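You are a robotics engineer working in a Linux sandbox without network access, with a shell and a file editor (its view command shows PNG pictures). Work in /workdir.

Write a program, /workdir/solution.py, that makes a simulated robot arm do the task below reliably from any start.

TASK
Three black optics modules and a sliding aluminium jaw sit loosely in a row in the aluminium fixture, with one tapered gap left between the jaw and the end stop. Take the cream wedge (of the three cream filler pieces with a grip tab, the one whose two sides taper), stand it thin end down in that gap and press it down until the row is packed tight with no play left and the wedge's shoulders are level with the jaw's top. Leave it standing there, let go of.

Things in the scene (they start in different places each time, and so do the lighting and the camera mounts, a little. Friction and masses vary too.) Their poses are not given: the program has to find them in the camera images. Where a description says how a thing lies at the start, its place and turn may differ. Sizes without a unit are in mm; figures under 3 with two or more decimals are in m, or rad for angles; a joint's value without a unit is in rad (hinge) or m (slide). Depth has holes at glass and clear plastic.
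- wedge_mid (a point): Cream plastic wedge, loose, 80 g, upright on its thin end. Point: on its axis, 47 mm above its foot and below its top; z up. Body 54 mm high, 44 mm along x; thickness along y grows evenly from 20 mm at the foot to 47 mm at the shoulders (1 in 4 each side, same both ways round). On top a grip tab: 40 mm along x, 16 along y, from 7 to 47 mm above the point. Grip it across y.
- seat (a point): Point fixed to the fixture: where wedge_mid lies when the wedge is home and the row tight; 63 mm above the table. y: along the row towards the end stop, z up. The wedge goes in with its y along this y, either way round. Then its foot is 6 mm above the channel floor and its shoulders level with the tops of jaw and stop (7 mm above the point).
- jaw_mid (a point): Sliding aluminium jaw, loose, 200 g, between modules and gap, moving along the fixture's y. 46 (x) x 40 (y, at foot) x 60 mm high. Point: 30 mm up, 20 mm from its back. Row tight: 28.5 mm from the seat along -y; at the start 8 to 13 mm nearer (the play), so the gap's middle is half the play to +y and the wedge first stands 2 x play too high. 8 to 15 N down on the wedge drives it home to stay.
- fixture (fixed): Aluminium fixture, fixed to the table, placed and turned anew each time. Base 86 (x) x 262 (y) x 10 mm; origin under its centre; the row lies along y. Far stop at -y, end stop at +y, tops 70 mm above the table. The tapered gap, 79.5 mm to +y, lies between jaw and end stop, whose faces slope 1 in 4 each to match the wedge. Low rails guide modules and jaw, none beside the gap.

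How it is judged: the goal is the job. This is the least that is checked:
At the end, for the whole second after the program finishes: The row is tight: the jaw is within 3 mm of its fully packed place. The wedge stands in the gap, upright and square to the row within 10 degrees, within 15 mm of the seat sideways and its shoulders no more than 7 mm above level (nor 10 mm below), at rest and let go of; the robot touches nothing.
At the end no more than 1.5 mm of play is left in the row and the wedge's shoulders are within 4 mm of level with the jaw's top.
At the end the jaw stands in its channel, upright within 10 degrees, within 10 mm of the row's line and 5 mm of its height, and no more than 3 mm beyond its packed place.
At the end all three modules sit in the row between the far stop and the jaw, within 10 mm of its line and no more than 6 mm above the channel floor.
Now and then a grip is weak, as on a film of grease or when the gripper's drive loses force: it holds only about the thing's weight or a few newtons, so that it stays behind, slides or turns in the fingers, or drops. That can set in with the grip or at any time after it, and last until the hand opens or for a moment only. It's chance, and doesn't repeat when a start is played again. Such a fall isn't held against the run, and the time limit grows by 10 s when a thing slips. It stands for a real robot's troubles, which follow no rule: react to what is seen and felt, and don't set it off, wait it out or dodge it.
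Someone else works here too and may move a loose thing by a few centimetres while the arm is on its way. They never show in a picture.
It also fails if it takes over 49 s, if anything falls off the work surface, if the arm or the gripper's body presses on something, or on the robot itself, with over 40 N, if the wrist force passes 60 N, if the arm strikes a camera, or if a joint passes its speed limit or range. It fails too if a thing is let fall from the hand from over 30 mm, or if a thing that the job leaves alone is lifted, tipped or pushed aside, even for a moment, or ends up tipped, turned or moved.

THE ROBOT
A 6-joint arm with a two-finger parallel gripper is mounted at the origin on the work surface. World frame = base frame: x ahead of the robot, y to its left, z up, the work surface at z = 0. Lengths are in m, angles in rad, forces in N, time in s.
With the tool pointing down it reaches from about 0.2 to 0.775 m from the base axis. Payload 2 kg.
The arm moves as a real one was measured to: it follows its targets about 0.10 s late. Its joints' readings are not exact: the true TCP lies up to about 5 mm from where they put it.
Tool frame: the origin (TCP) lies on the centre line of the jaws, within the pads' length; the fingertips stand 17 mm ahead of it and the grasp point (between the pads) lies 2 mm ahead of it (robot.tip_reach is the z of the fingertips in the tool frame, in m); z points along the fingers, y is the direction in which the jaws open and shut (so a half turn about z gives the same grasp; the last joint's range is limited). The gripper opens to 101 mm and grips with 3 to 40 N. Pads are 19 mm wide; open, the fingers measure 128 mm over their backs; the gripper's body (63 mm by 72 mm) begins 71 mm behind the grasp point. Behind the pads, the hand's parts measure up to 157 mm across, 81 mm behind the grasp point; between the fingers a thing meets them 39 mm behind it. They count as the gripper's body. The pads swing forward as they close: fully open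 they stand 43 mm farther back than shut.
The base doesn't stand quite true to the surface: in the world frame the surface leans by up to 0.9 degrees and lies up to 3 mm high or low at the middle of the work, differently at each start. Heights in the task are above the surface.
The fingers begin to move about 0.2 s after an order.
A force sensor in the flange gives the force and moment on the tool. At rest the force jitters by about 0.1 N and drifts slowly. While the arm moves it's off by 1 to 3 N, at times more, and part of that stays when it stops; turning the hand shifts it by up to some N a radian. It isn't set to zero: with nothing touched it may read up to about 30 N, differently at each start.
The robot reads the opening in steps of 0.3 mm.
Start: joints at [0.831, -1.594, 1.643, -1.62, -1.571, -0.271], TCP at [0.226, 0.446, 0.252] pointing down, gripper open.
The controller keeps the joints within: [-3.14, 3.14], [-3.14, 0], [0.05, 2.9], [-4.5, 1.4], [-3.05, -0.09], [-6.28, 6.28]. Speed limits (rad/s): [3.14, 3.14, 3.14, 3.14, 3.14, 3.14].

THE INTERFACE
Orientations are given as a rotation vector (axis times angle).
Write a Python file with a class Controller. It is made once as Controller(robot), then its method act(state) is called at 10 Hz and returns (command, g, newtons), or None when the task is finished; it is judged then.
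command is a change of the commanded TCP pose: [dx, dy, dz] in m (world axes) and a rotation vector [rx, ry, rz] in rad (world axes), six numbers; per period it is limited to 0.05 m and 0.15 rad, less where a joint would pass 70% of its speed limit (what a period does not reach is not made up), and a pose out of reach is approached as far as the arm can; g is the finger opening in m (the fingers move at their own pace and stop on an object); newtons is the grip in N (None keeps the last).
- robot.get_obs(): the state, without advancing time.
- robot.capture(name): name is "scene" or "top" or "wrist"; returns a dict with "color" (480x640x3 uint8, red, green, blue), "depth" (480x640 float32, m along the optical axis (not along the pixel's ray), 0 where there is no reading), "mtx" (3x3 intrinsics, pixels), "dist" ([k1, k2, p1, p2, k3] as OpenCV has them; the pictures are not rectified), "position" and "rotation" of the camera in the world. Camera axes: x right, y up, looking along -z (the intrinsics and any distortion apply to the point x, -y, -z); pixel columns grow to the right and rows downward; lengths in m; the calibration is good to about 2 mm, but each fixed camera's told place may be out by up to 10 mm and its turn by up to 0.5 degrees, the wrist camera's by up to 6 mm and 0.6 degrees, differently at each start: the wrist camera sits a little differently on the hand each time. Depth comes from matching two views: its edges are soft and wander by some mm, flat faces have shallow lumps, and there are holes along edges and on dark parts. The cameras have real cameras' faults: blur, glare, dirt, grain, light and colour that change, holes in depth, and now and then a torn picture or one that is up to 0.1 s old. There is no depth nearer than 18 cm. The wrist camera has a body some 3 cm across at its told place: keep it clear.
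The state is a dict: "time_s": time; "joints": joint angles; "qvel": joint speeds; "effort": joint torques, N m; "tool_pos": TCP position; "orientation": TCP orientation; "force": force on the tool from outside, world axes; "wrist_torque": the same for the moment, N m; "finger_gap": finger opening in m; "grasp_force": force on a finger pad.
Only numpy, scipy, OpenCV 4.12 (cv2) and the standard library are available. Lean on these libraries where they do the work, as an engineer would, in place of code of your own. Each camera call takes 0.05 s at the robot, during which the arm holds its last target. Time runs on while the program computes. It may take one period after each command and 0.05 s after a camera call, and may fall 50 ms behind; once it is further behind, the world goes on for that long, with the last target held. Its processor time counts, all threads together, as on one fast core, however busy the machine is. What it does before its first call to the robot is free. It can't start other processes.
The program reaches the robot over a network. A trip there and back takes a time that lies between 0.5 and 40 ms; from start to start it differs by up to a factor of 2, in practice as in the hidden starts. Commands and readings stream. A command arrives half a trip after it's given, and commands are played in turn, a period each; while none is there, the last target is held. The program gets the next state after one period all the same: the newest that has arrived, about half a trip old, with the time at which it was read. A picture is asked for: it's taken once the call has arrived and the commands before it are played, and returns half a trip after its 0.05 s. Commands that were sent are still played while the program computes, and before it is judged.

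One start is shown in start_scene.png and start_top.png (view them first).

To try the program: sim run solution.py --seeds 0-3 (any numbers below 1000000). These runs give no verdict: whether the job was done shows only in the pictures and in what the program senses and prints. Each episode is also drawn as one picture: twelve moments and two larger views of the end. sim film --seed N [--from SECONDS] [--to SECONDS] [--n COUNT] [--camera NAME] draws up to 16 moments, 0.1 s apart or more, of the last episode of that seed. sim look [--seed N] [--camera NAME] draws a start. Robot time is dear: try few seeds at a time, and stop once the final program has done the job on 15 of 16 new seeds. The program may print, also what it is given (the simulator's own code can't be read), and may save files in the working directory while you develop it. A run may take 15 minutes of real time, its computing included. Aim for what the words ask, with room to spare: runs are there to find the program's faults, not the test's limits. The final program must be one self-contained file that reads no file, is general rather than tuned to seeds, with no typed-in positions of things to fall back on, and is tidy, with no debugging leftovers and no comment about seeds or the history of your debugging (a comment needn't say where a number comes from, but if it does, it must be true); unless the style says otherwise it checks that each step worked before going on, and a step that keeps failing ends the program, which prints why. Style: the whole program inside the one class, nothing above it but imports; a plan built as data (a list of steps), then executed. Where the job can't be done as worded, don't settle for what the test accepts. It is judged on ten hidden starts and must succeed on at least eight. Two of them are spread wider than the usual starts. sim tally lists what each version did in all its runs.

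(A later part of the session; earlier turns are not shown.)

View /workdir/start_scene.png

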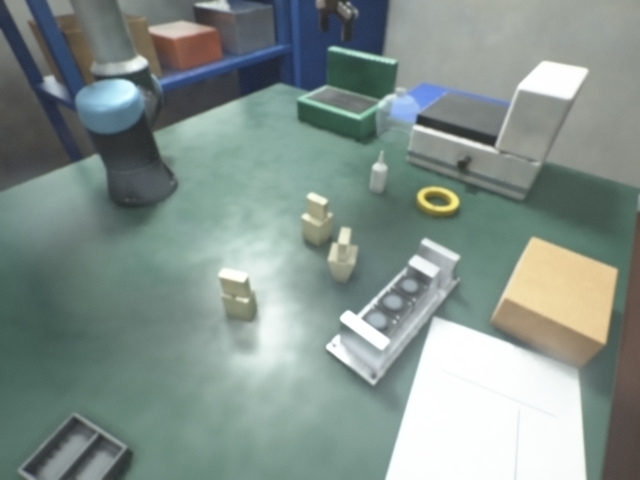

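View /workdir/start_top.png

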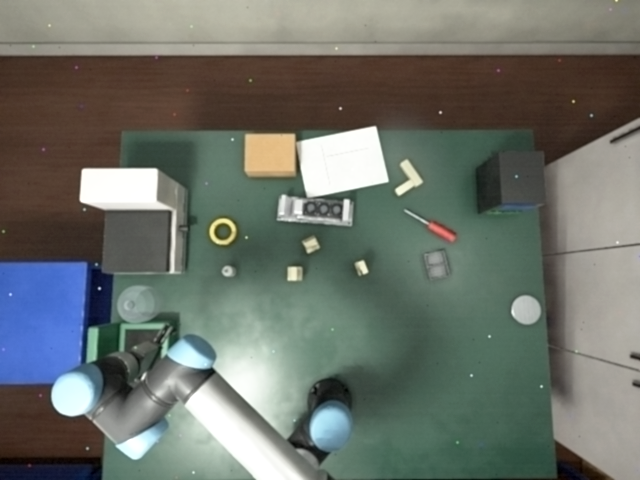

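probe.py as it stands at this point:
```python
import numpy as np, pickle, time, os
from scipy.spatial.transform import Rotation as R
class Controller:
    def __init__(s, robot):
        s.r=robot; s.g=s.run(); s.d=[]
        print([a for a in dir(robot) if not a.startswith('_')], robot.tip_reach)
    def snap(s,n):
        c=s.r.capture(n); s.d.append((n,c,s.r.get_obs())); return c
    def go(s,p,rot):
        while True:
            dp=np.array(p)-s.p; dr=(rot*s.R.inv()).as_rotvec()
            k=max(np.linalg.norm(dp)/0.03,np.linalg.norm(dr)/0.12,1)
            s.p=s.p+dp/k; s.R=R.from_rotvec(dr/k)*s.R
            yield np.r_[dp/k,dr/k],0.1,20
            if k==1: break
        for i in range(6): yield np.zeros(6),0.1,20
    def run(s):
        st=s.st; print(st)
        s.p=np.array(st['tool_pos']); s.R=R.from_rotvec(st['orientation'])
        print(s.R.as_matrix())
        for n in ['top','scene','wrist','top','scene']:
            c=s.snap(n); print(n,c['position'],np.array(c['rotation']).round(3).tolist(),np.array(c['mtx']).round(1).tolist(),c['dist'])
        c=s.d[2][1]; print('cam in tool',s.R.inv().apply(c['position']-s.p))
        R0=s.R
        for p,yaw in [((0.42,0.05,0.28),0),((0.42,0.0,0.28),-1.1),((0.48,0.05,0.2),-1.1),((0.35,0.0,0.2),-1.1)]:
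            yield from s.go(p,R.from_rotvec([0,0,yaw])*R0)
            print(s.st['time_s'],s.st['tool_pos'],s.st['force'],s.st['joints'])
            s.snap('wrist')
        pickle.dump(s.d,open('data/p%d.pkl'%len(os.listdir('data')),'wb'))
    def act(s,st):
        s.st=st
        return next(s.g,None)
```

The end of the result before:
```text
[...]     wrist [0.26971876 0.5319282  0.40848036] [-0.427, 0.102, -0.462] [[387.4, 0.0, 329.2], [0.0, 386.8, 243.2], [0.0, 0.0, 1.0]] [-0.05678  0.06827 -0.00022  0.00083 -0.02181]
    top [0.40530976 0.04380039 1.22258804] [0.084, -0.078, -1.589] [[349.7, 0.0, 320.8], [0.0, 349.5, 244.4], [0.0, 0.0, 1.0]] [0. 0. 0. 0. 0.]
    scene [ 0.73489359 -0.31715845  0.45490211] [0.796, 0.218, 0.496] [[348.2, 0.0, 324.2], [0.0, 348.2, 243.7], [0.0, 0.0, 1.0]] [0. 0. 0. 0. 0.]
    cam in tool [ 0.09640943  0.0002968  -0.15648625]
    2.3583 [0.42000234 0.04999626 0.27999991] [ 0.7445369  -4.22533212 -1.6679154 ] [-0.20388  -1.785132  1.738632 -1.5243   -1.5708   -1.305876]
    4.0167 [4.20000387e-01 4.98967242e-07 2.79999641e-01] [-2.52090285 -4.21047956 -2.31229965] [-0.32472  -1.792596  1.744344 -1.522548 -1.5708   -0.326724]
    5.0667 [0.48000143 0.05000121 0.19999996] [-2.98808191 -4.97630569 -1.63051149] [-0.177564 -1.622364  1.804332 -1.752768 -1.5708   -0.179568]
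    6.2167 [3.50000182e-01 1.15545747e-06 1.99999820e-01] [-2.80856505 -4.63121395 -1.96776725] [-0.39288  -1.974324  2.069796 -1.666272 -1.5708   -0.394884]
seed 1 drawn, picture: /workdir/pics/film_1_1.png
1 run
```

```bash
cd /workdir; cat > ut.py <<'E'
import numpy as np, cv2, pickle
from scipy.spatial.transform import Rotation as R
def cloud(c):
    h,w=c['depth'].shape
    u,v=np.meshgrid(np.arange(w),np.arange(h))
    n=cv2.undistortPoints(np.stack([u,v],-1).reshape(-1,1,2).astype(np.float64),np.array(c['mtx']),np.array(c['dist'])).reshape(h,w,2)
    d=c['depth']
    P=np.stack([n[...,0]*d,-n[...,1]*d,-d],-1)
    P=P@R.from_rotvec(c['rotation']).as_matrix().T+c['position']
    P[d==0]=np.nan
    return P
def zimg(P,lo=-0.01,hi=0.11):
    z=P[...,2]; im=cv2.applyColorMap(np.clip(np.nan_to_num((z-lo)/(hi-lo))*255,0,255).astype(np.uint8),cv2.COLORMAP_TURBO); im[np.isnan(z)]=0; return im
E
python3 -c "
from ut import *
d=pickle.load(open('data/p0.pkl','rb'))
rows=[np.vstack([c['color'][...,::-1],zimg(cloud(c))]) for n,c,s in d]
cv2.imwrite('m1.png',np.hstack([rows[0],rows[1],rows[5]]))
cv2.imwrite('m2.png',np.hstack(rows[6:9]))
n,c,s=d[5]
print((R.from_rotvec(s['orientation']).inv()*R.from_rotvec(c['rotation'])).as_matrix())
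"
```

View /workdir/m1.png

View /workdir/m2.png

```text
[[-1.62870731e-04  9.06748704e-01  4.21671391e-01]
 [ 9.99999960e-01  2.44464577e-04 -1.39438470e-04]
 [-2.29519370e-04  4.21671351e-01 -9.06748708e-01]]
```

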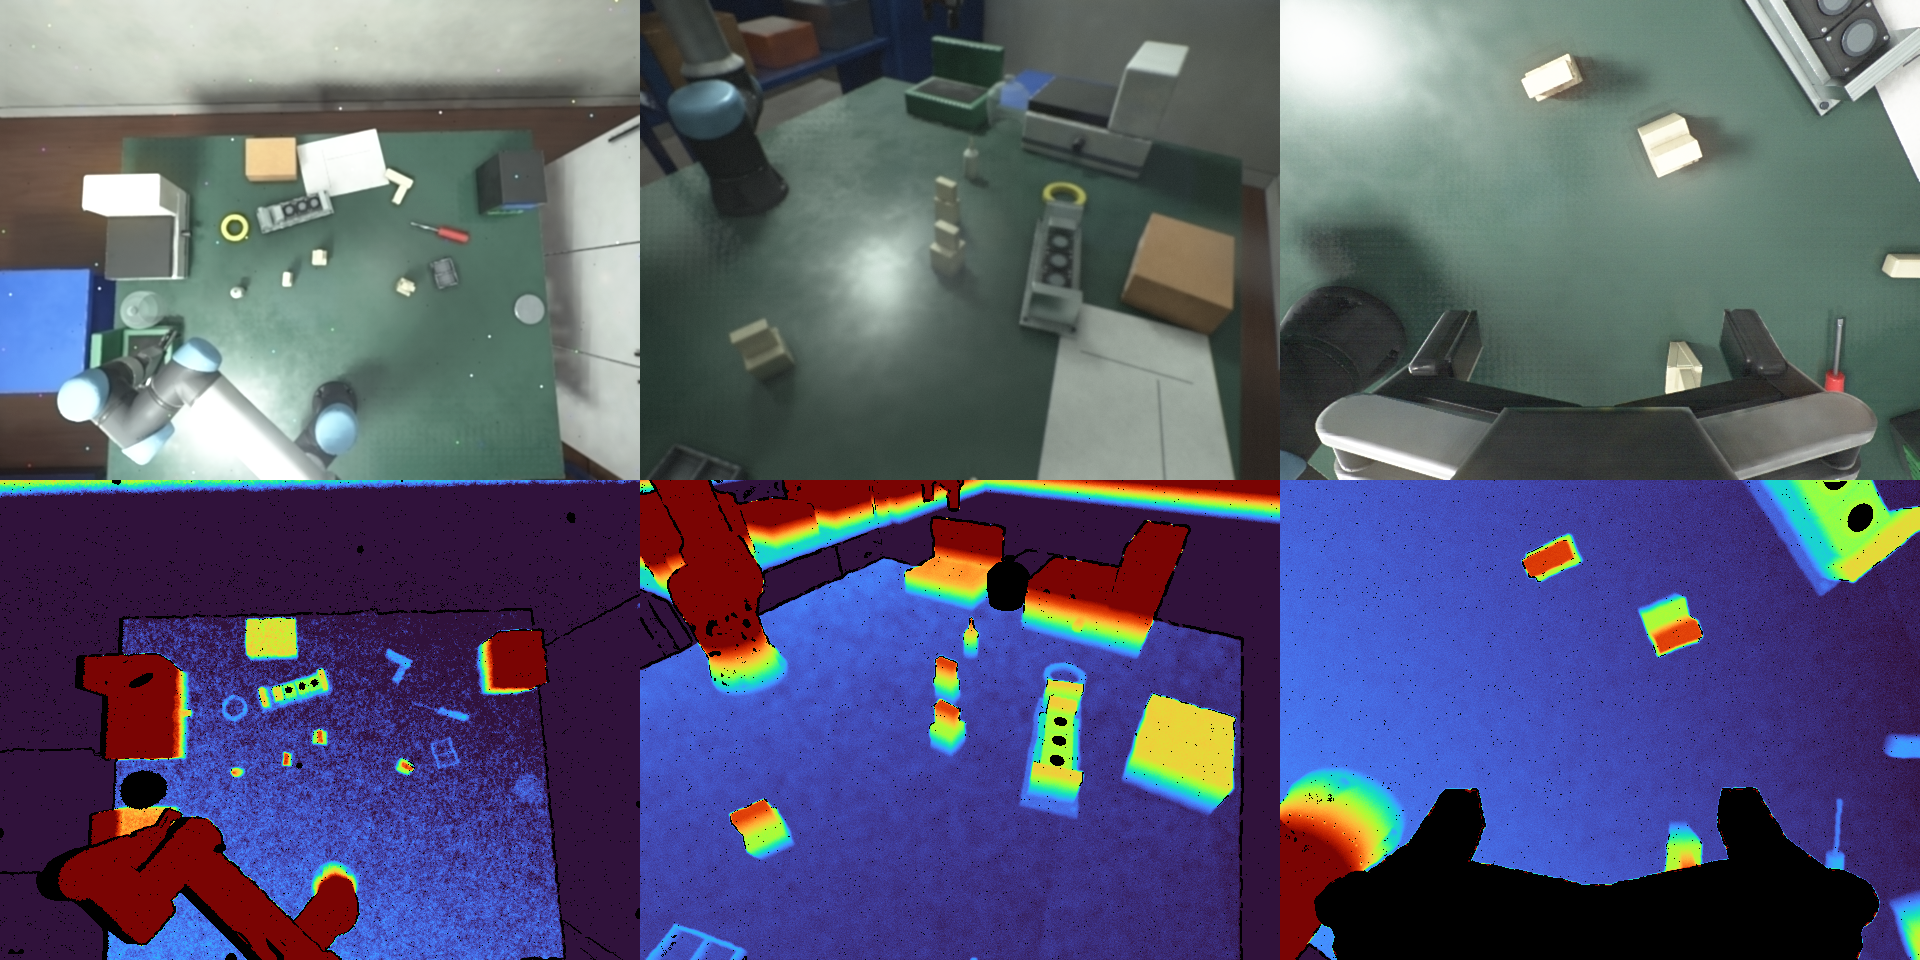

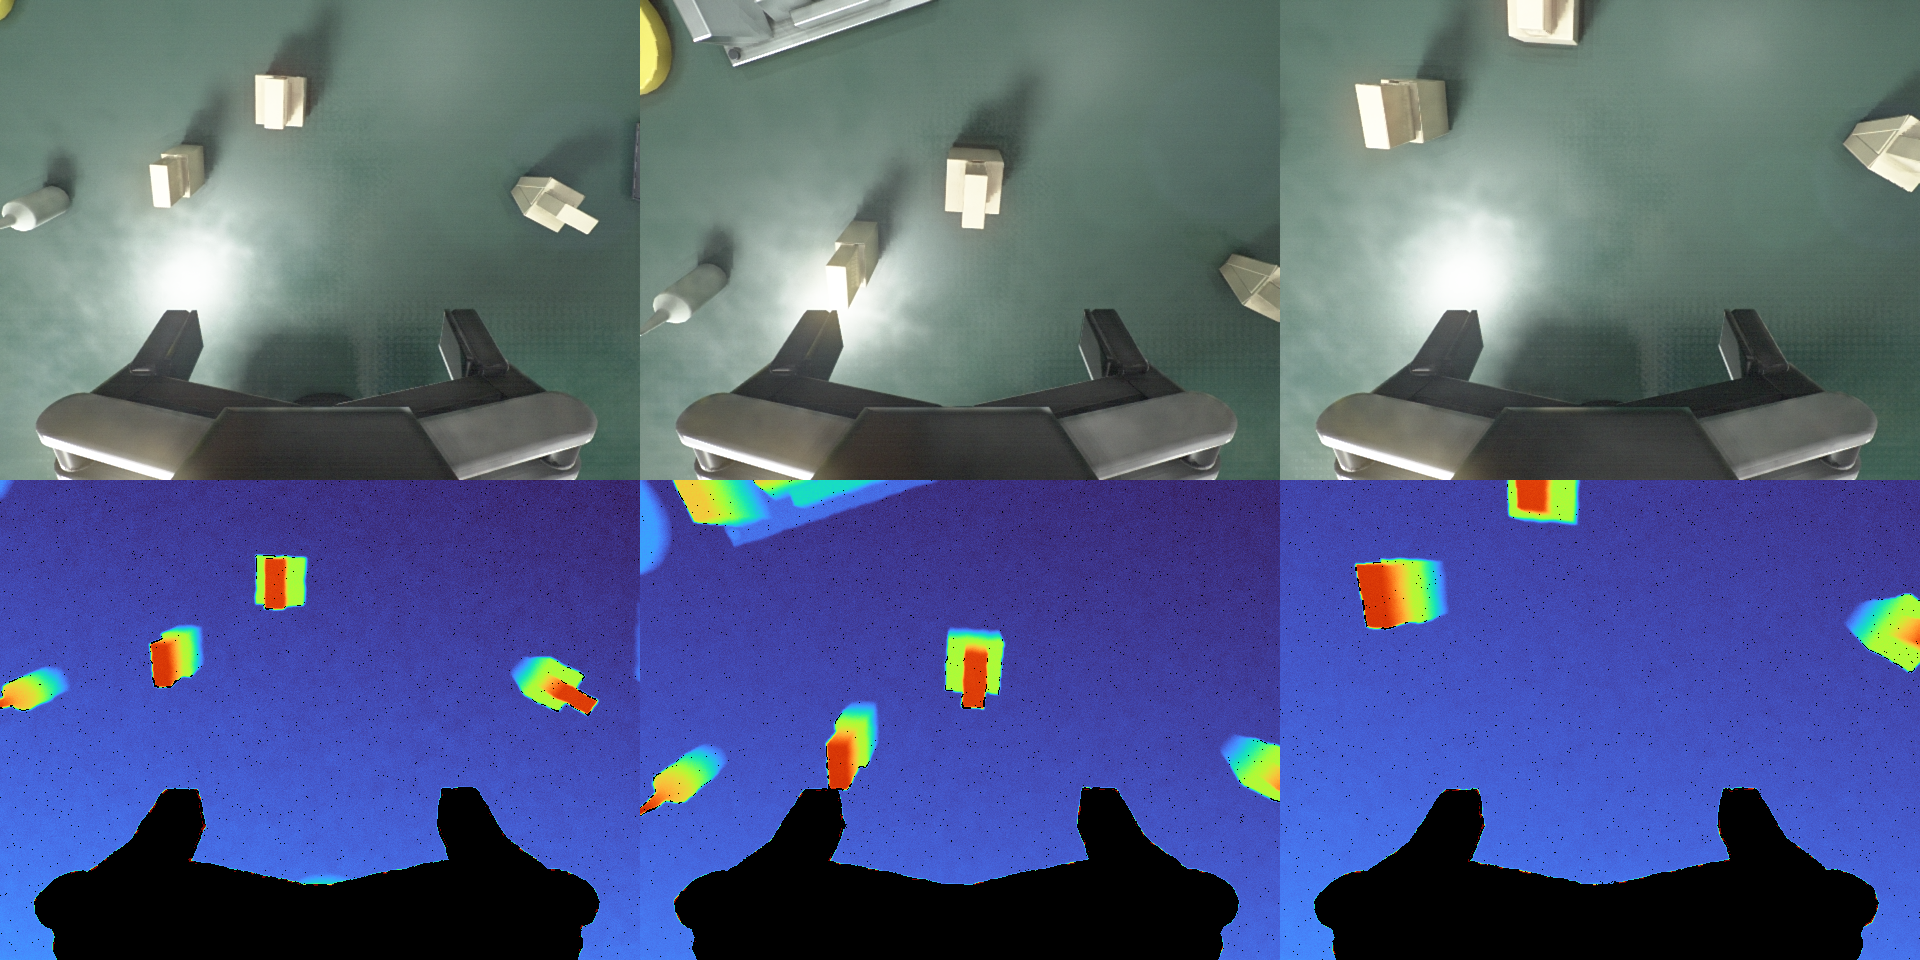

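```bash
cd /workdir; cat >> ut.py <<'E'
def level(P):
    p=P.reshape(-1,3); p=p[np.isfinite(p[:,2])]
    p=p[(abs(p[:,2])<0.03)&(p[:,0]>0.15)&(p[:,0]<0.75)&(abs(p[:,1])<0.4)][::7]
    A=np.c_[p[:,:2],np.ones(len(p))]; k=np.ones(len(p),bool)
    for t in (0.012,0.007,0.004,0.004):
        co=np.linalg.lstsq(A[k],p[k,2],rcond=None)[0]; k=abs(A@co-p[:,2])<t
    n=np.r_[-co[:2],1]; n/=np.linalg.norm(n)
    Rl=R.from_rotvec(np.cross(n,[0,0,1]))
    Q=Rl.apply(P.reshape(-1,3)-[0,0,co[2]]).reshape(P.shape)
    return Q,co,np.std((A@co-p[:,2])[k])
def scat(a,b,c,xr,yr,s=4000,grid=0.01):
    W=int((xr[1]-xr[0])*s);H=int((yr[1]-yr[0])*s); im=np.zeros((H,W,3),np.uint8)
    for g in np.arange(-1,1,grid):
        col=(110,110,110) if abs(round(g/grid)%5)==0 else (45,45,45)
        cv2.line(im,(int((g-xr[0])*s),0),(int((g-xr[0])*s),H),col); cv2.line(im,(0,int((yr[1]-g)*s)),(W,int((yr[1]-g)*s)),col)
    cols=cv2.applyColorMap(np.clip(c*255,0,255).astype(np.uint8)[:,None],cv2.COLORMAP_TURBO)[:,0]
    for i in np.argsort(c): cv2.circle(im,(int((a[i]-xr[0])*s),int((yr[1]-b[i])*s)),1,cols[i].tolist(),-1)
    return im
E
python3 -c "
from ut import *
d=pickle.load(open('data/p0.pkl','rb'))
ims=[]
for i,(n,c,s) in enumerate(d):
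    Q,co,sd=level(cloud(c)); print(n,co,sd)
    p=Q.reshape(-1,3); p=p[p[:,2]>0.005]
    if i in(0,1,6): ims.append(scat(p[:,0],p[:,1],p[:,2]/0.1,(0.3,0.66),(-0.27,0.27),1800))
cv2.imwrite('m1.png',np.hstack(ims))
"
```

View /workdir/m1.png

```text
top [-0.01369873  0.00686134  0.00223065] 0.002114054983575731
scene [-0.01065621  0.00360688  0.00299851] 0.0010286909000316665
wrist [-0.02116214 -0.00545705  0.0074625 ] 0.0008281684358071206
top [-0.0141254   0.00726452  0.0024475 ] 0.0021376816447680083
scene [-0.01069782  0.00357053  0.00303686] 0.0010234276343396237
wrist [-0.02166747  0.00078996  0.00730558] 0.0008937271274305998
wrist [-0.02054909  0.00502013  0.00692692] 0.0008848244019535108
wrist [-0.02074579  0.00421801  0.00752551] 0.0007970162447067182
wrist [-0.02037763  0.00540856  0.00698357] 0.0007859712037407048
```

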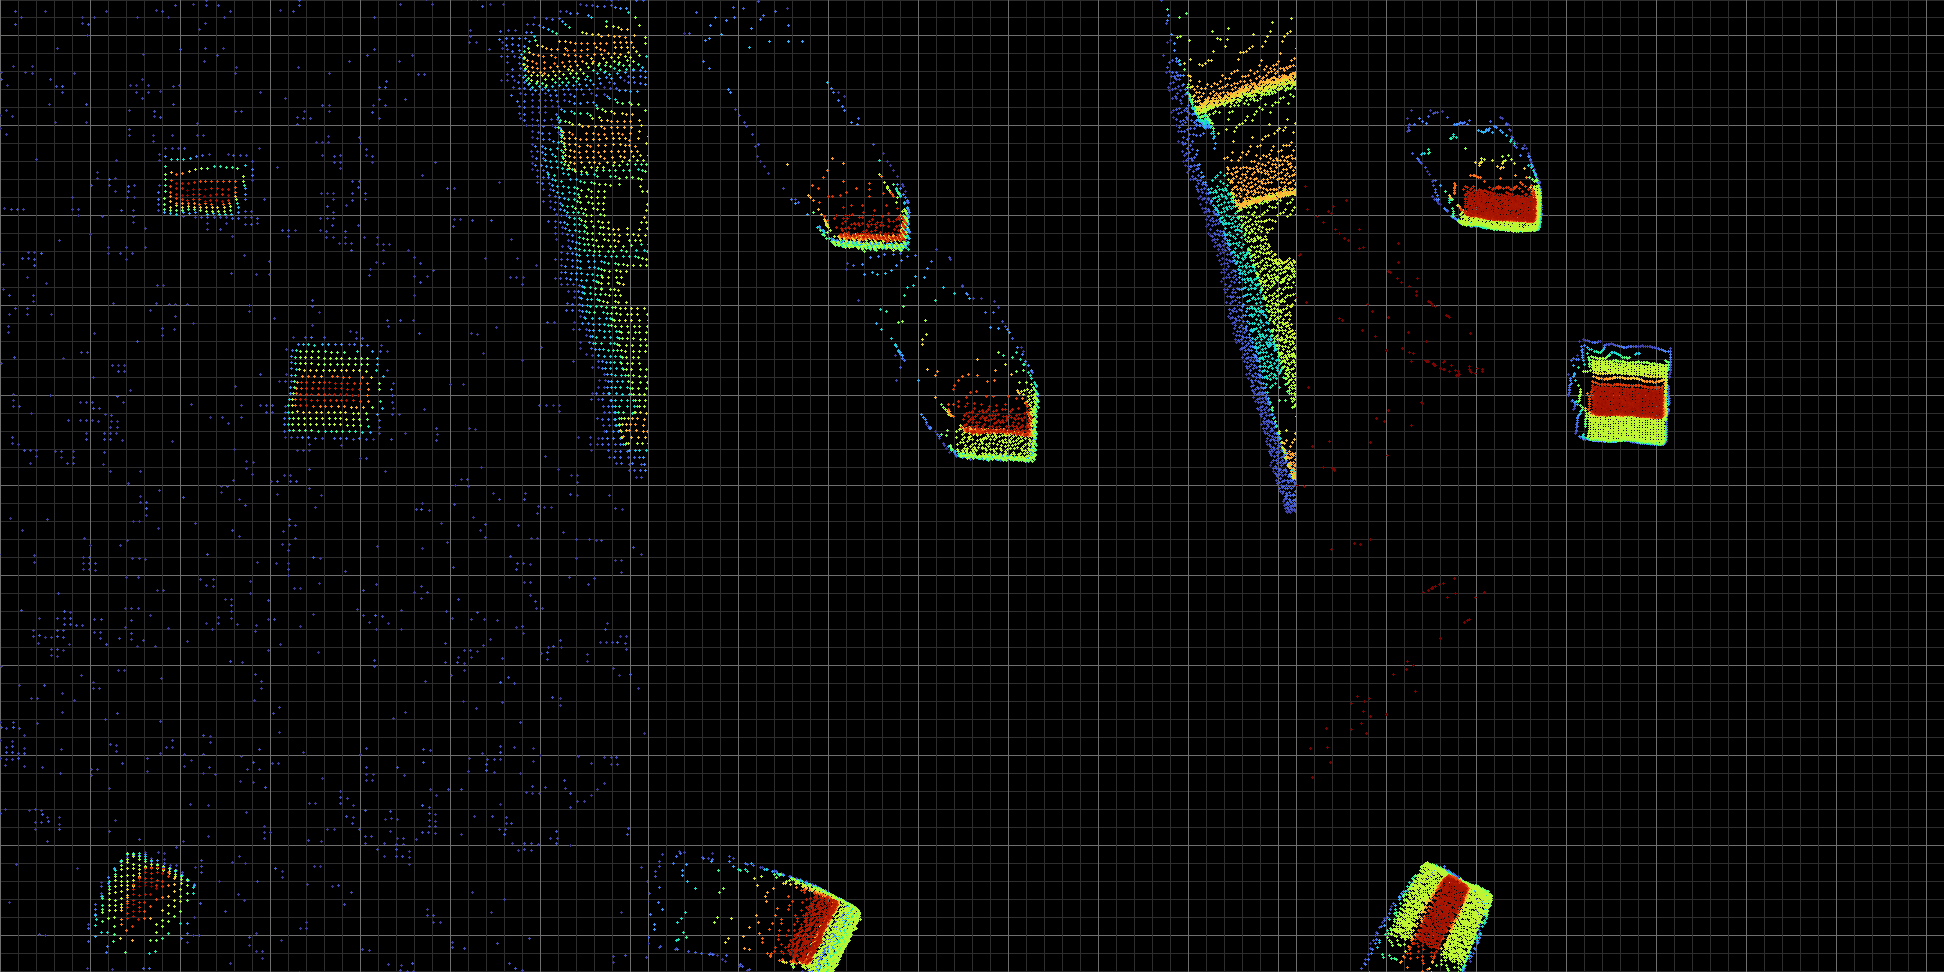

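```bash
cd /workdir; python3 - <<'E'
s=open('probe.py').read()
a=s.index("        for p,yaw in"); b=s.index("        pickle.dump")
s=s[:a]+'''        D=lambda y:R.from_euler('z',y)*R.from_euler('x',np.pi)
        for p,yaw in [((0.66,0.17,0.22),0.27),((0.65,0.205,0.16),0.27),((0.72,0.225,0.16),0.27),((0.42,-0.17,0.17),1.08),((0.38,-0.245,0.13),1.08)]:
            yield from s.go(p,D(yaw))
            print(s.st['time_s'],s.st['tool_pos'],s.st['force'],s.st['joints'])
            s.snap('wrist')
        for g in (0.07,0.05,0.03,0.016,0):
            for i in range(10):
                yield np.zeros(6),g,20
                print(round(s.st['finger_gap'],4),end=' ')
            print(s.st['grasp_force']); s.snap('wrist')
'''+s[b:]
open('probe.py','w').write(s)
E
sim run probe.py --seeds 1 | tail -14; python3 -c "
from ut import *
d=pickle.load(open('data/p1.pkl','rb'))
rows=[np.vstack([c['color'][...,::-1],zimg(cloud(c))]) for n,c,s in d]
cv2.imwrite('m1.png',np.hstack(rows[5:8]))
cv2.imwrite('m2.png',np.hstack([rows[8],rows[9],rows[13]]))
"
```

View /workdir/m1.png

View /workdir/m2.png

```text
    scene [ 0.73489359 -0.31715845  0.45490211] [0.796, 0.218, 0.496] [[348.2, 0.0, 324.2], [0.0, 348.2, 243.7], [0.0, 0.0, 1.0]] [0. 0. 0. 0. 0.]
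    cam in tool [ 0.09640943  0.0002968  -0.15648625]
    2.6583 [0.65999947 0.16999759 0.22000399] [-2.21316464 -4.81336256 -2.2209397 ] [ 0.054192 -1.14264   1.176156 -1.604316 -1.5708   -0.215808]
    3.6167 [0.64999807 0.20500002 0.15999424] [-1.78006665 -4.88436685 -1.87318526] [ 0.107616 -1.126668  1.30692  -1.75104  -1.5708   -0.162384]
    4.5667 [0.71999858 0.22499733 0.15999636] [-2.24568772 -4.87938447 -2.27668341] [ 0.124296 -0.937764  1.012212 -1.645236 -1.5708   -0.145704]
    6.9167 [ 0.41999625 -0.17000125  0.16999625] [ 1.06077337 -4.06032297 -2.05504733] [-0.68484  -1.68036   1.935564 -1.825992 -1.5708   -1.76484 ]
    7.9667 [ 0.37999806 -0.24500315  0.12999953] [ 0.86456468 -4.17912169 -1.77628709] [-0.873564 -1.651548  2.01708  -1.936332 -1.5708   -1.953564]
    0.1001 0.1001 0.093 0.0827 0.0704 0.0701 0.0701 0.0701 0.0701 0.0701 0.0
    0.0701 0.0701 0.0588 0.0501 0.0501 0.0501 0.0501 0.0501 0.0501 0.0501 0.0
    0.0501 0.0501 0.0388 0.03 0.03 0.03 0.03 0.03 0.03 0.03 0.0
    0.03 0.03 0.0187 0.0162 0.0162 0.0162 0.0162 0.0162 0.0162 0.0162 0.0
    0.0162 0.0162 0.0045 0.0 -0.0 -0.0 -0.0 -0.0 -0.0 -0.0 0.0
seed 1 drawn, picture: /workdir/pics/film_2_1.png
1 run
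```

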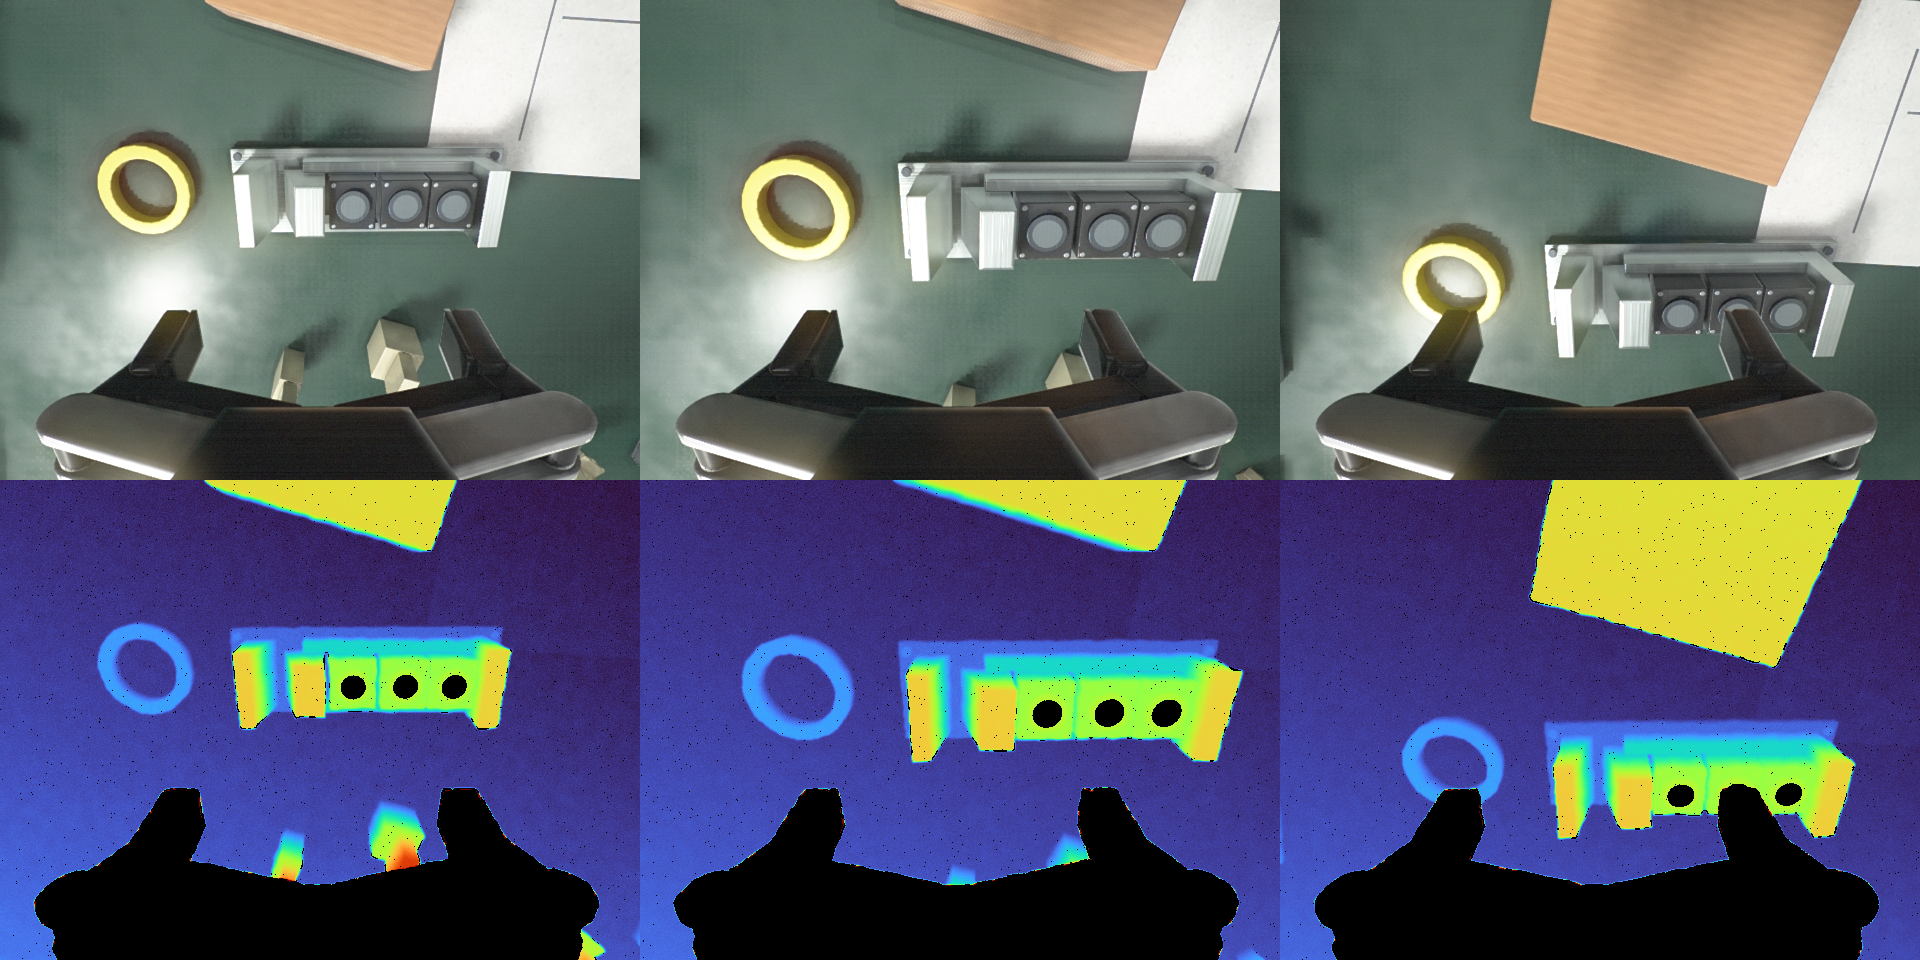

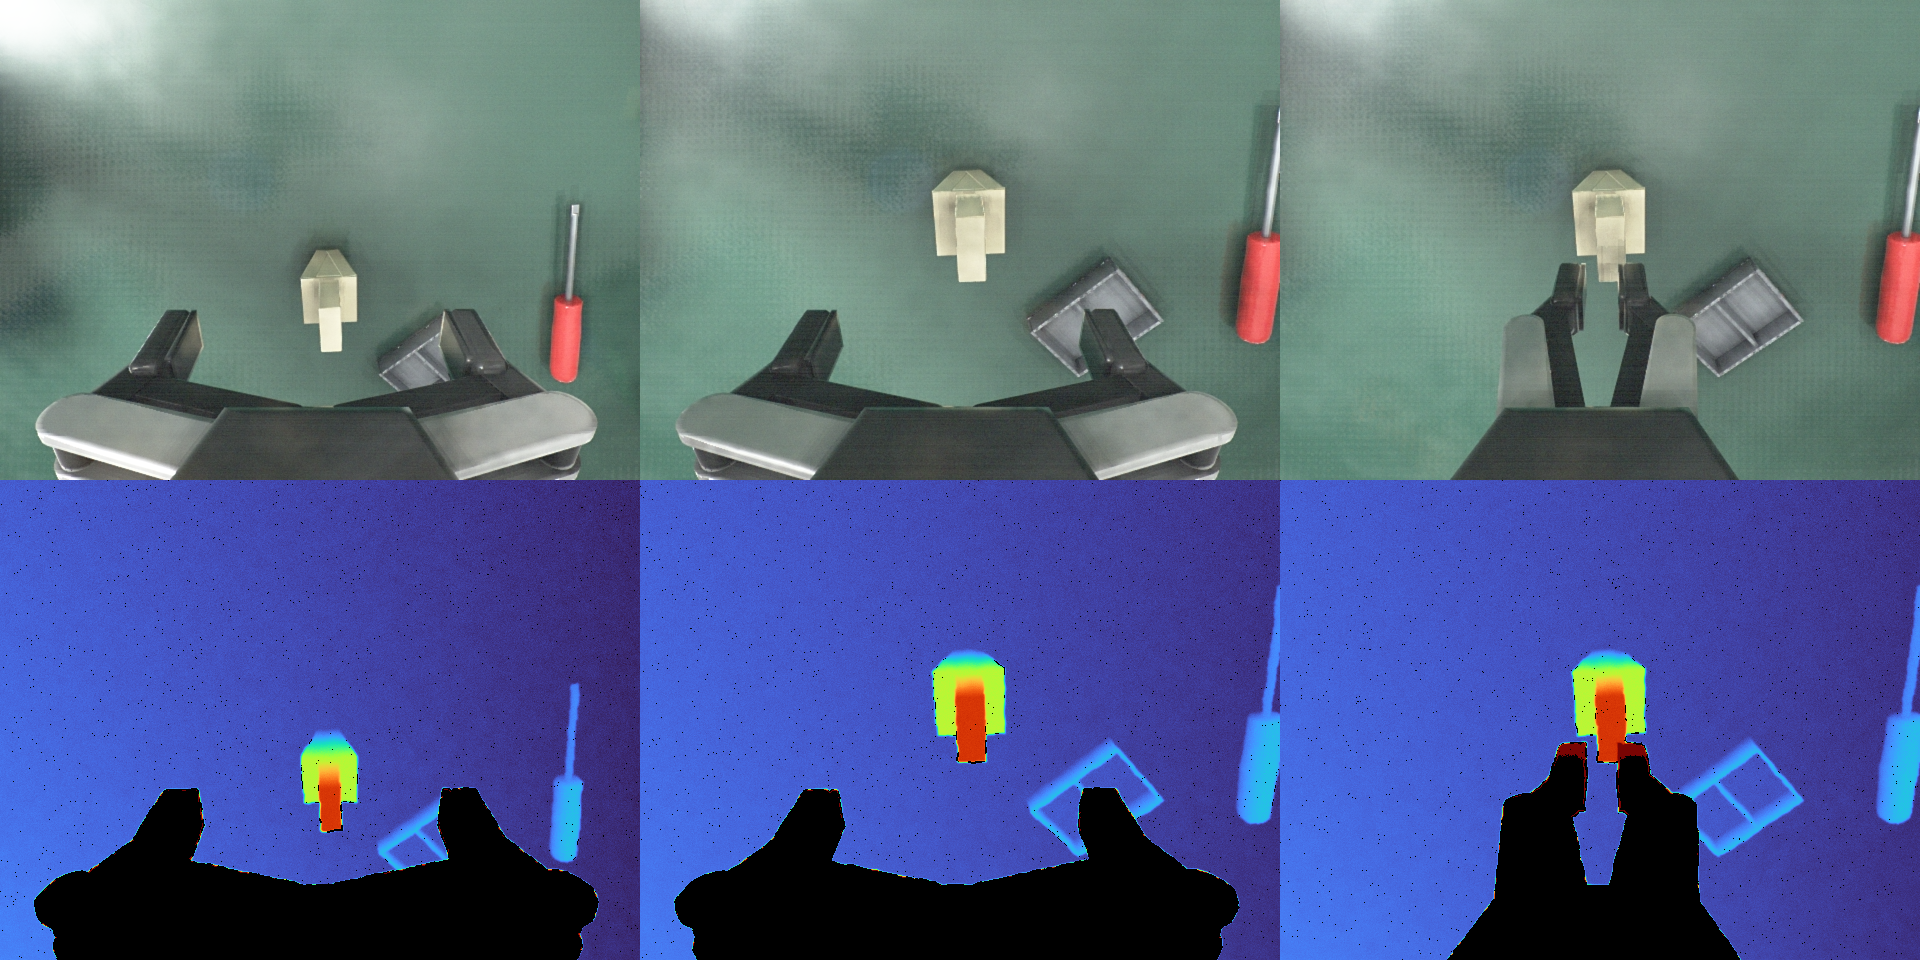

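```bash
cd /workdir; python3 -c "
from ut import *
d=pickle.load(open('data/p1.pkl','rb'))
ims=[]
n,c,s=d[6]
Q,co,sd=level(cloud(c)); print(co)
p=Q.reshape(-1,3); p=p[(p[:,2]>0.004)&(np.hypot(p[:,0]-.66,p[:,1]-.14)<0.16)]
def loc(p,c,y): return R.from_euler('z',-y).apply(p-np.r_[c,0])
q=loc(p,(0.66,0.14),0.27); q=q[abs(q[:,0])<0.06]
b=q[q[:,2]>0.007]; (cx,cy),(w,h),a=cv2.minAreaRect(b[:,:2].astype('f4')); print(cx,cy,w,h,a)
a=(a+45)%90-45
q=loc(q,(cx,cy),np.radians(a))
m=abs(q[:,0])<0.02
A=scat(q[:,1],q[:,0],q[:,2]/.08,(-.15,.15),(-.06,.06),6000)
B=scat(q[m,1],q[m,2],q[m,2]/.08,(-.15,.15),(0,.08),6000)
C=scat(q[:,0],q[:,2],(q[:,1]+.15)/.3,(-.15,.15),(0,.08),6000)
cv2.imwrite('m1.png',np.vstack([A,B,C]))
ims=[]
for i in (11,12,13,14):
    n,c,s=d[i]; p=cloud(c).reshape(-1,3); p=p[np.isfinite(p[:,2])]
    t=R.from_rotvec(s['orientation']).inv().apply(p-s['tool_pos']); t=t[(t[:,2]<0.03)&(abs(t[:,1])<0.05)]
    print(i,len(t))
    if len(t): ims.append(np.vstack([scat(t[:,1],-t[:,2],(t[:,0]+.02)/.04,(-.04,.04),(-.03,.02),6000),scat(t[:,0],-t[:,2],(t[:,1]+.02)/.04,(-.04,.04),(-.03,.02),6000)]))
top=np.hstack(ims); ims=[]
for i in (8,9):
    Q,co,sd=level(cloud(d[i][1])); p=Q.reshape(-1,3); p=p[(p[:,2]>0.004)&(np.hypot(p[:,0]-.38,p[:,1]+.245)<0.05)]
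    q=loc(p,(0.38,-0.245),1.08)
    ims+=[scat(q[:,1],q[:,2],(q[:,0]+.03)/.06,(-.04,.04),(0,.1),6000),scat(q[:,0],q[:,2],(q[:,1]+.03)/.06,(-.04,.04),(0,.1),6000)]
bot=np.hstack(ims); top=np.pad(top,((0,0),(0,bot.shape[1]-top.shape[1]),(0,0)))
cv2.imwrite('m2.png',np.vstack([top,bot]))
"
```

View /workdir/m1.png

View /workdir/m2.png

```text
[-0.02080476  0.00149386  0.00857086]
-0.01361299678683281 -0.002391442656517029 0.09320521354675293 0.3138512670993805 0.20383821427822113
11 671
12 906
13 914
14 865
```

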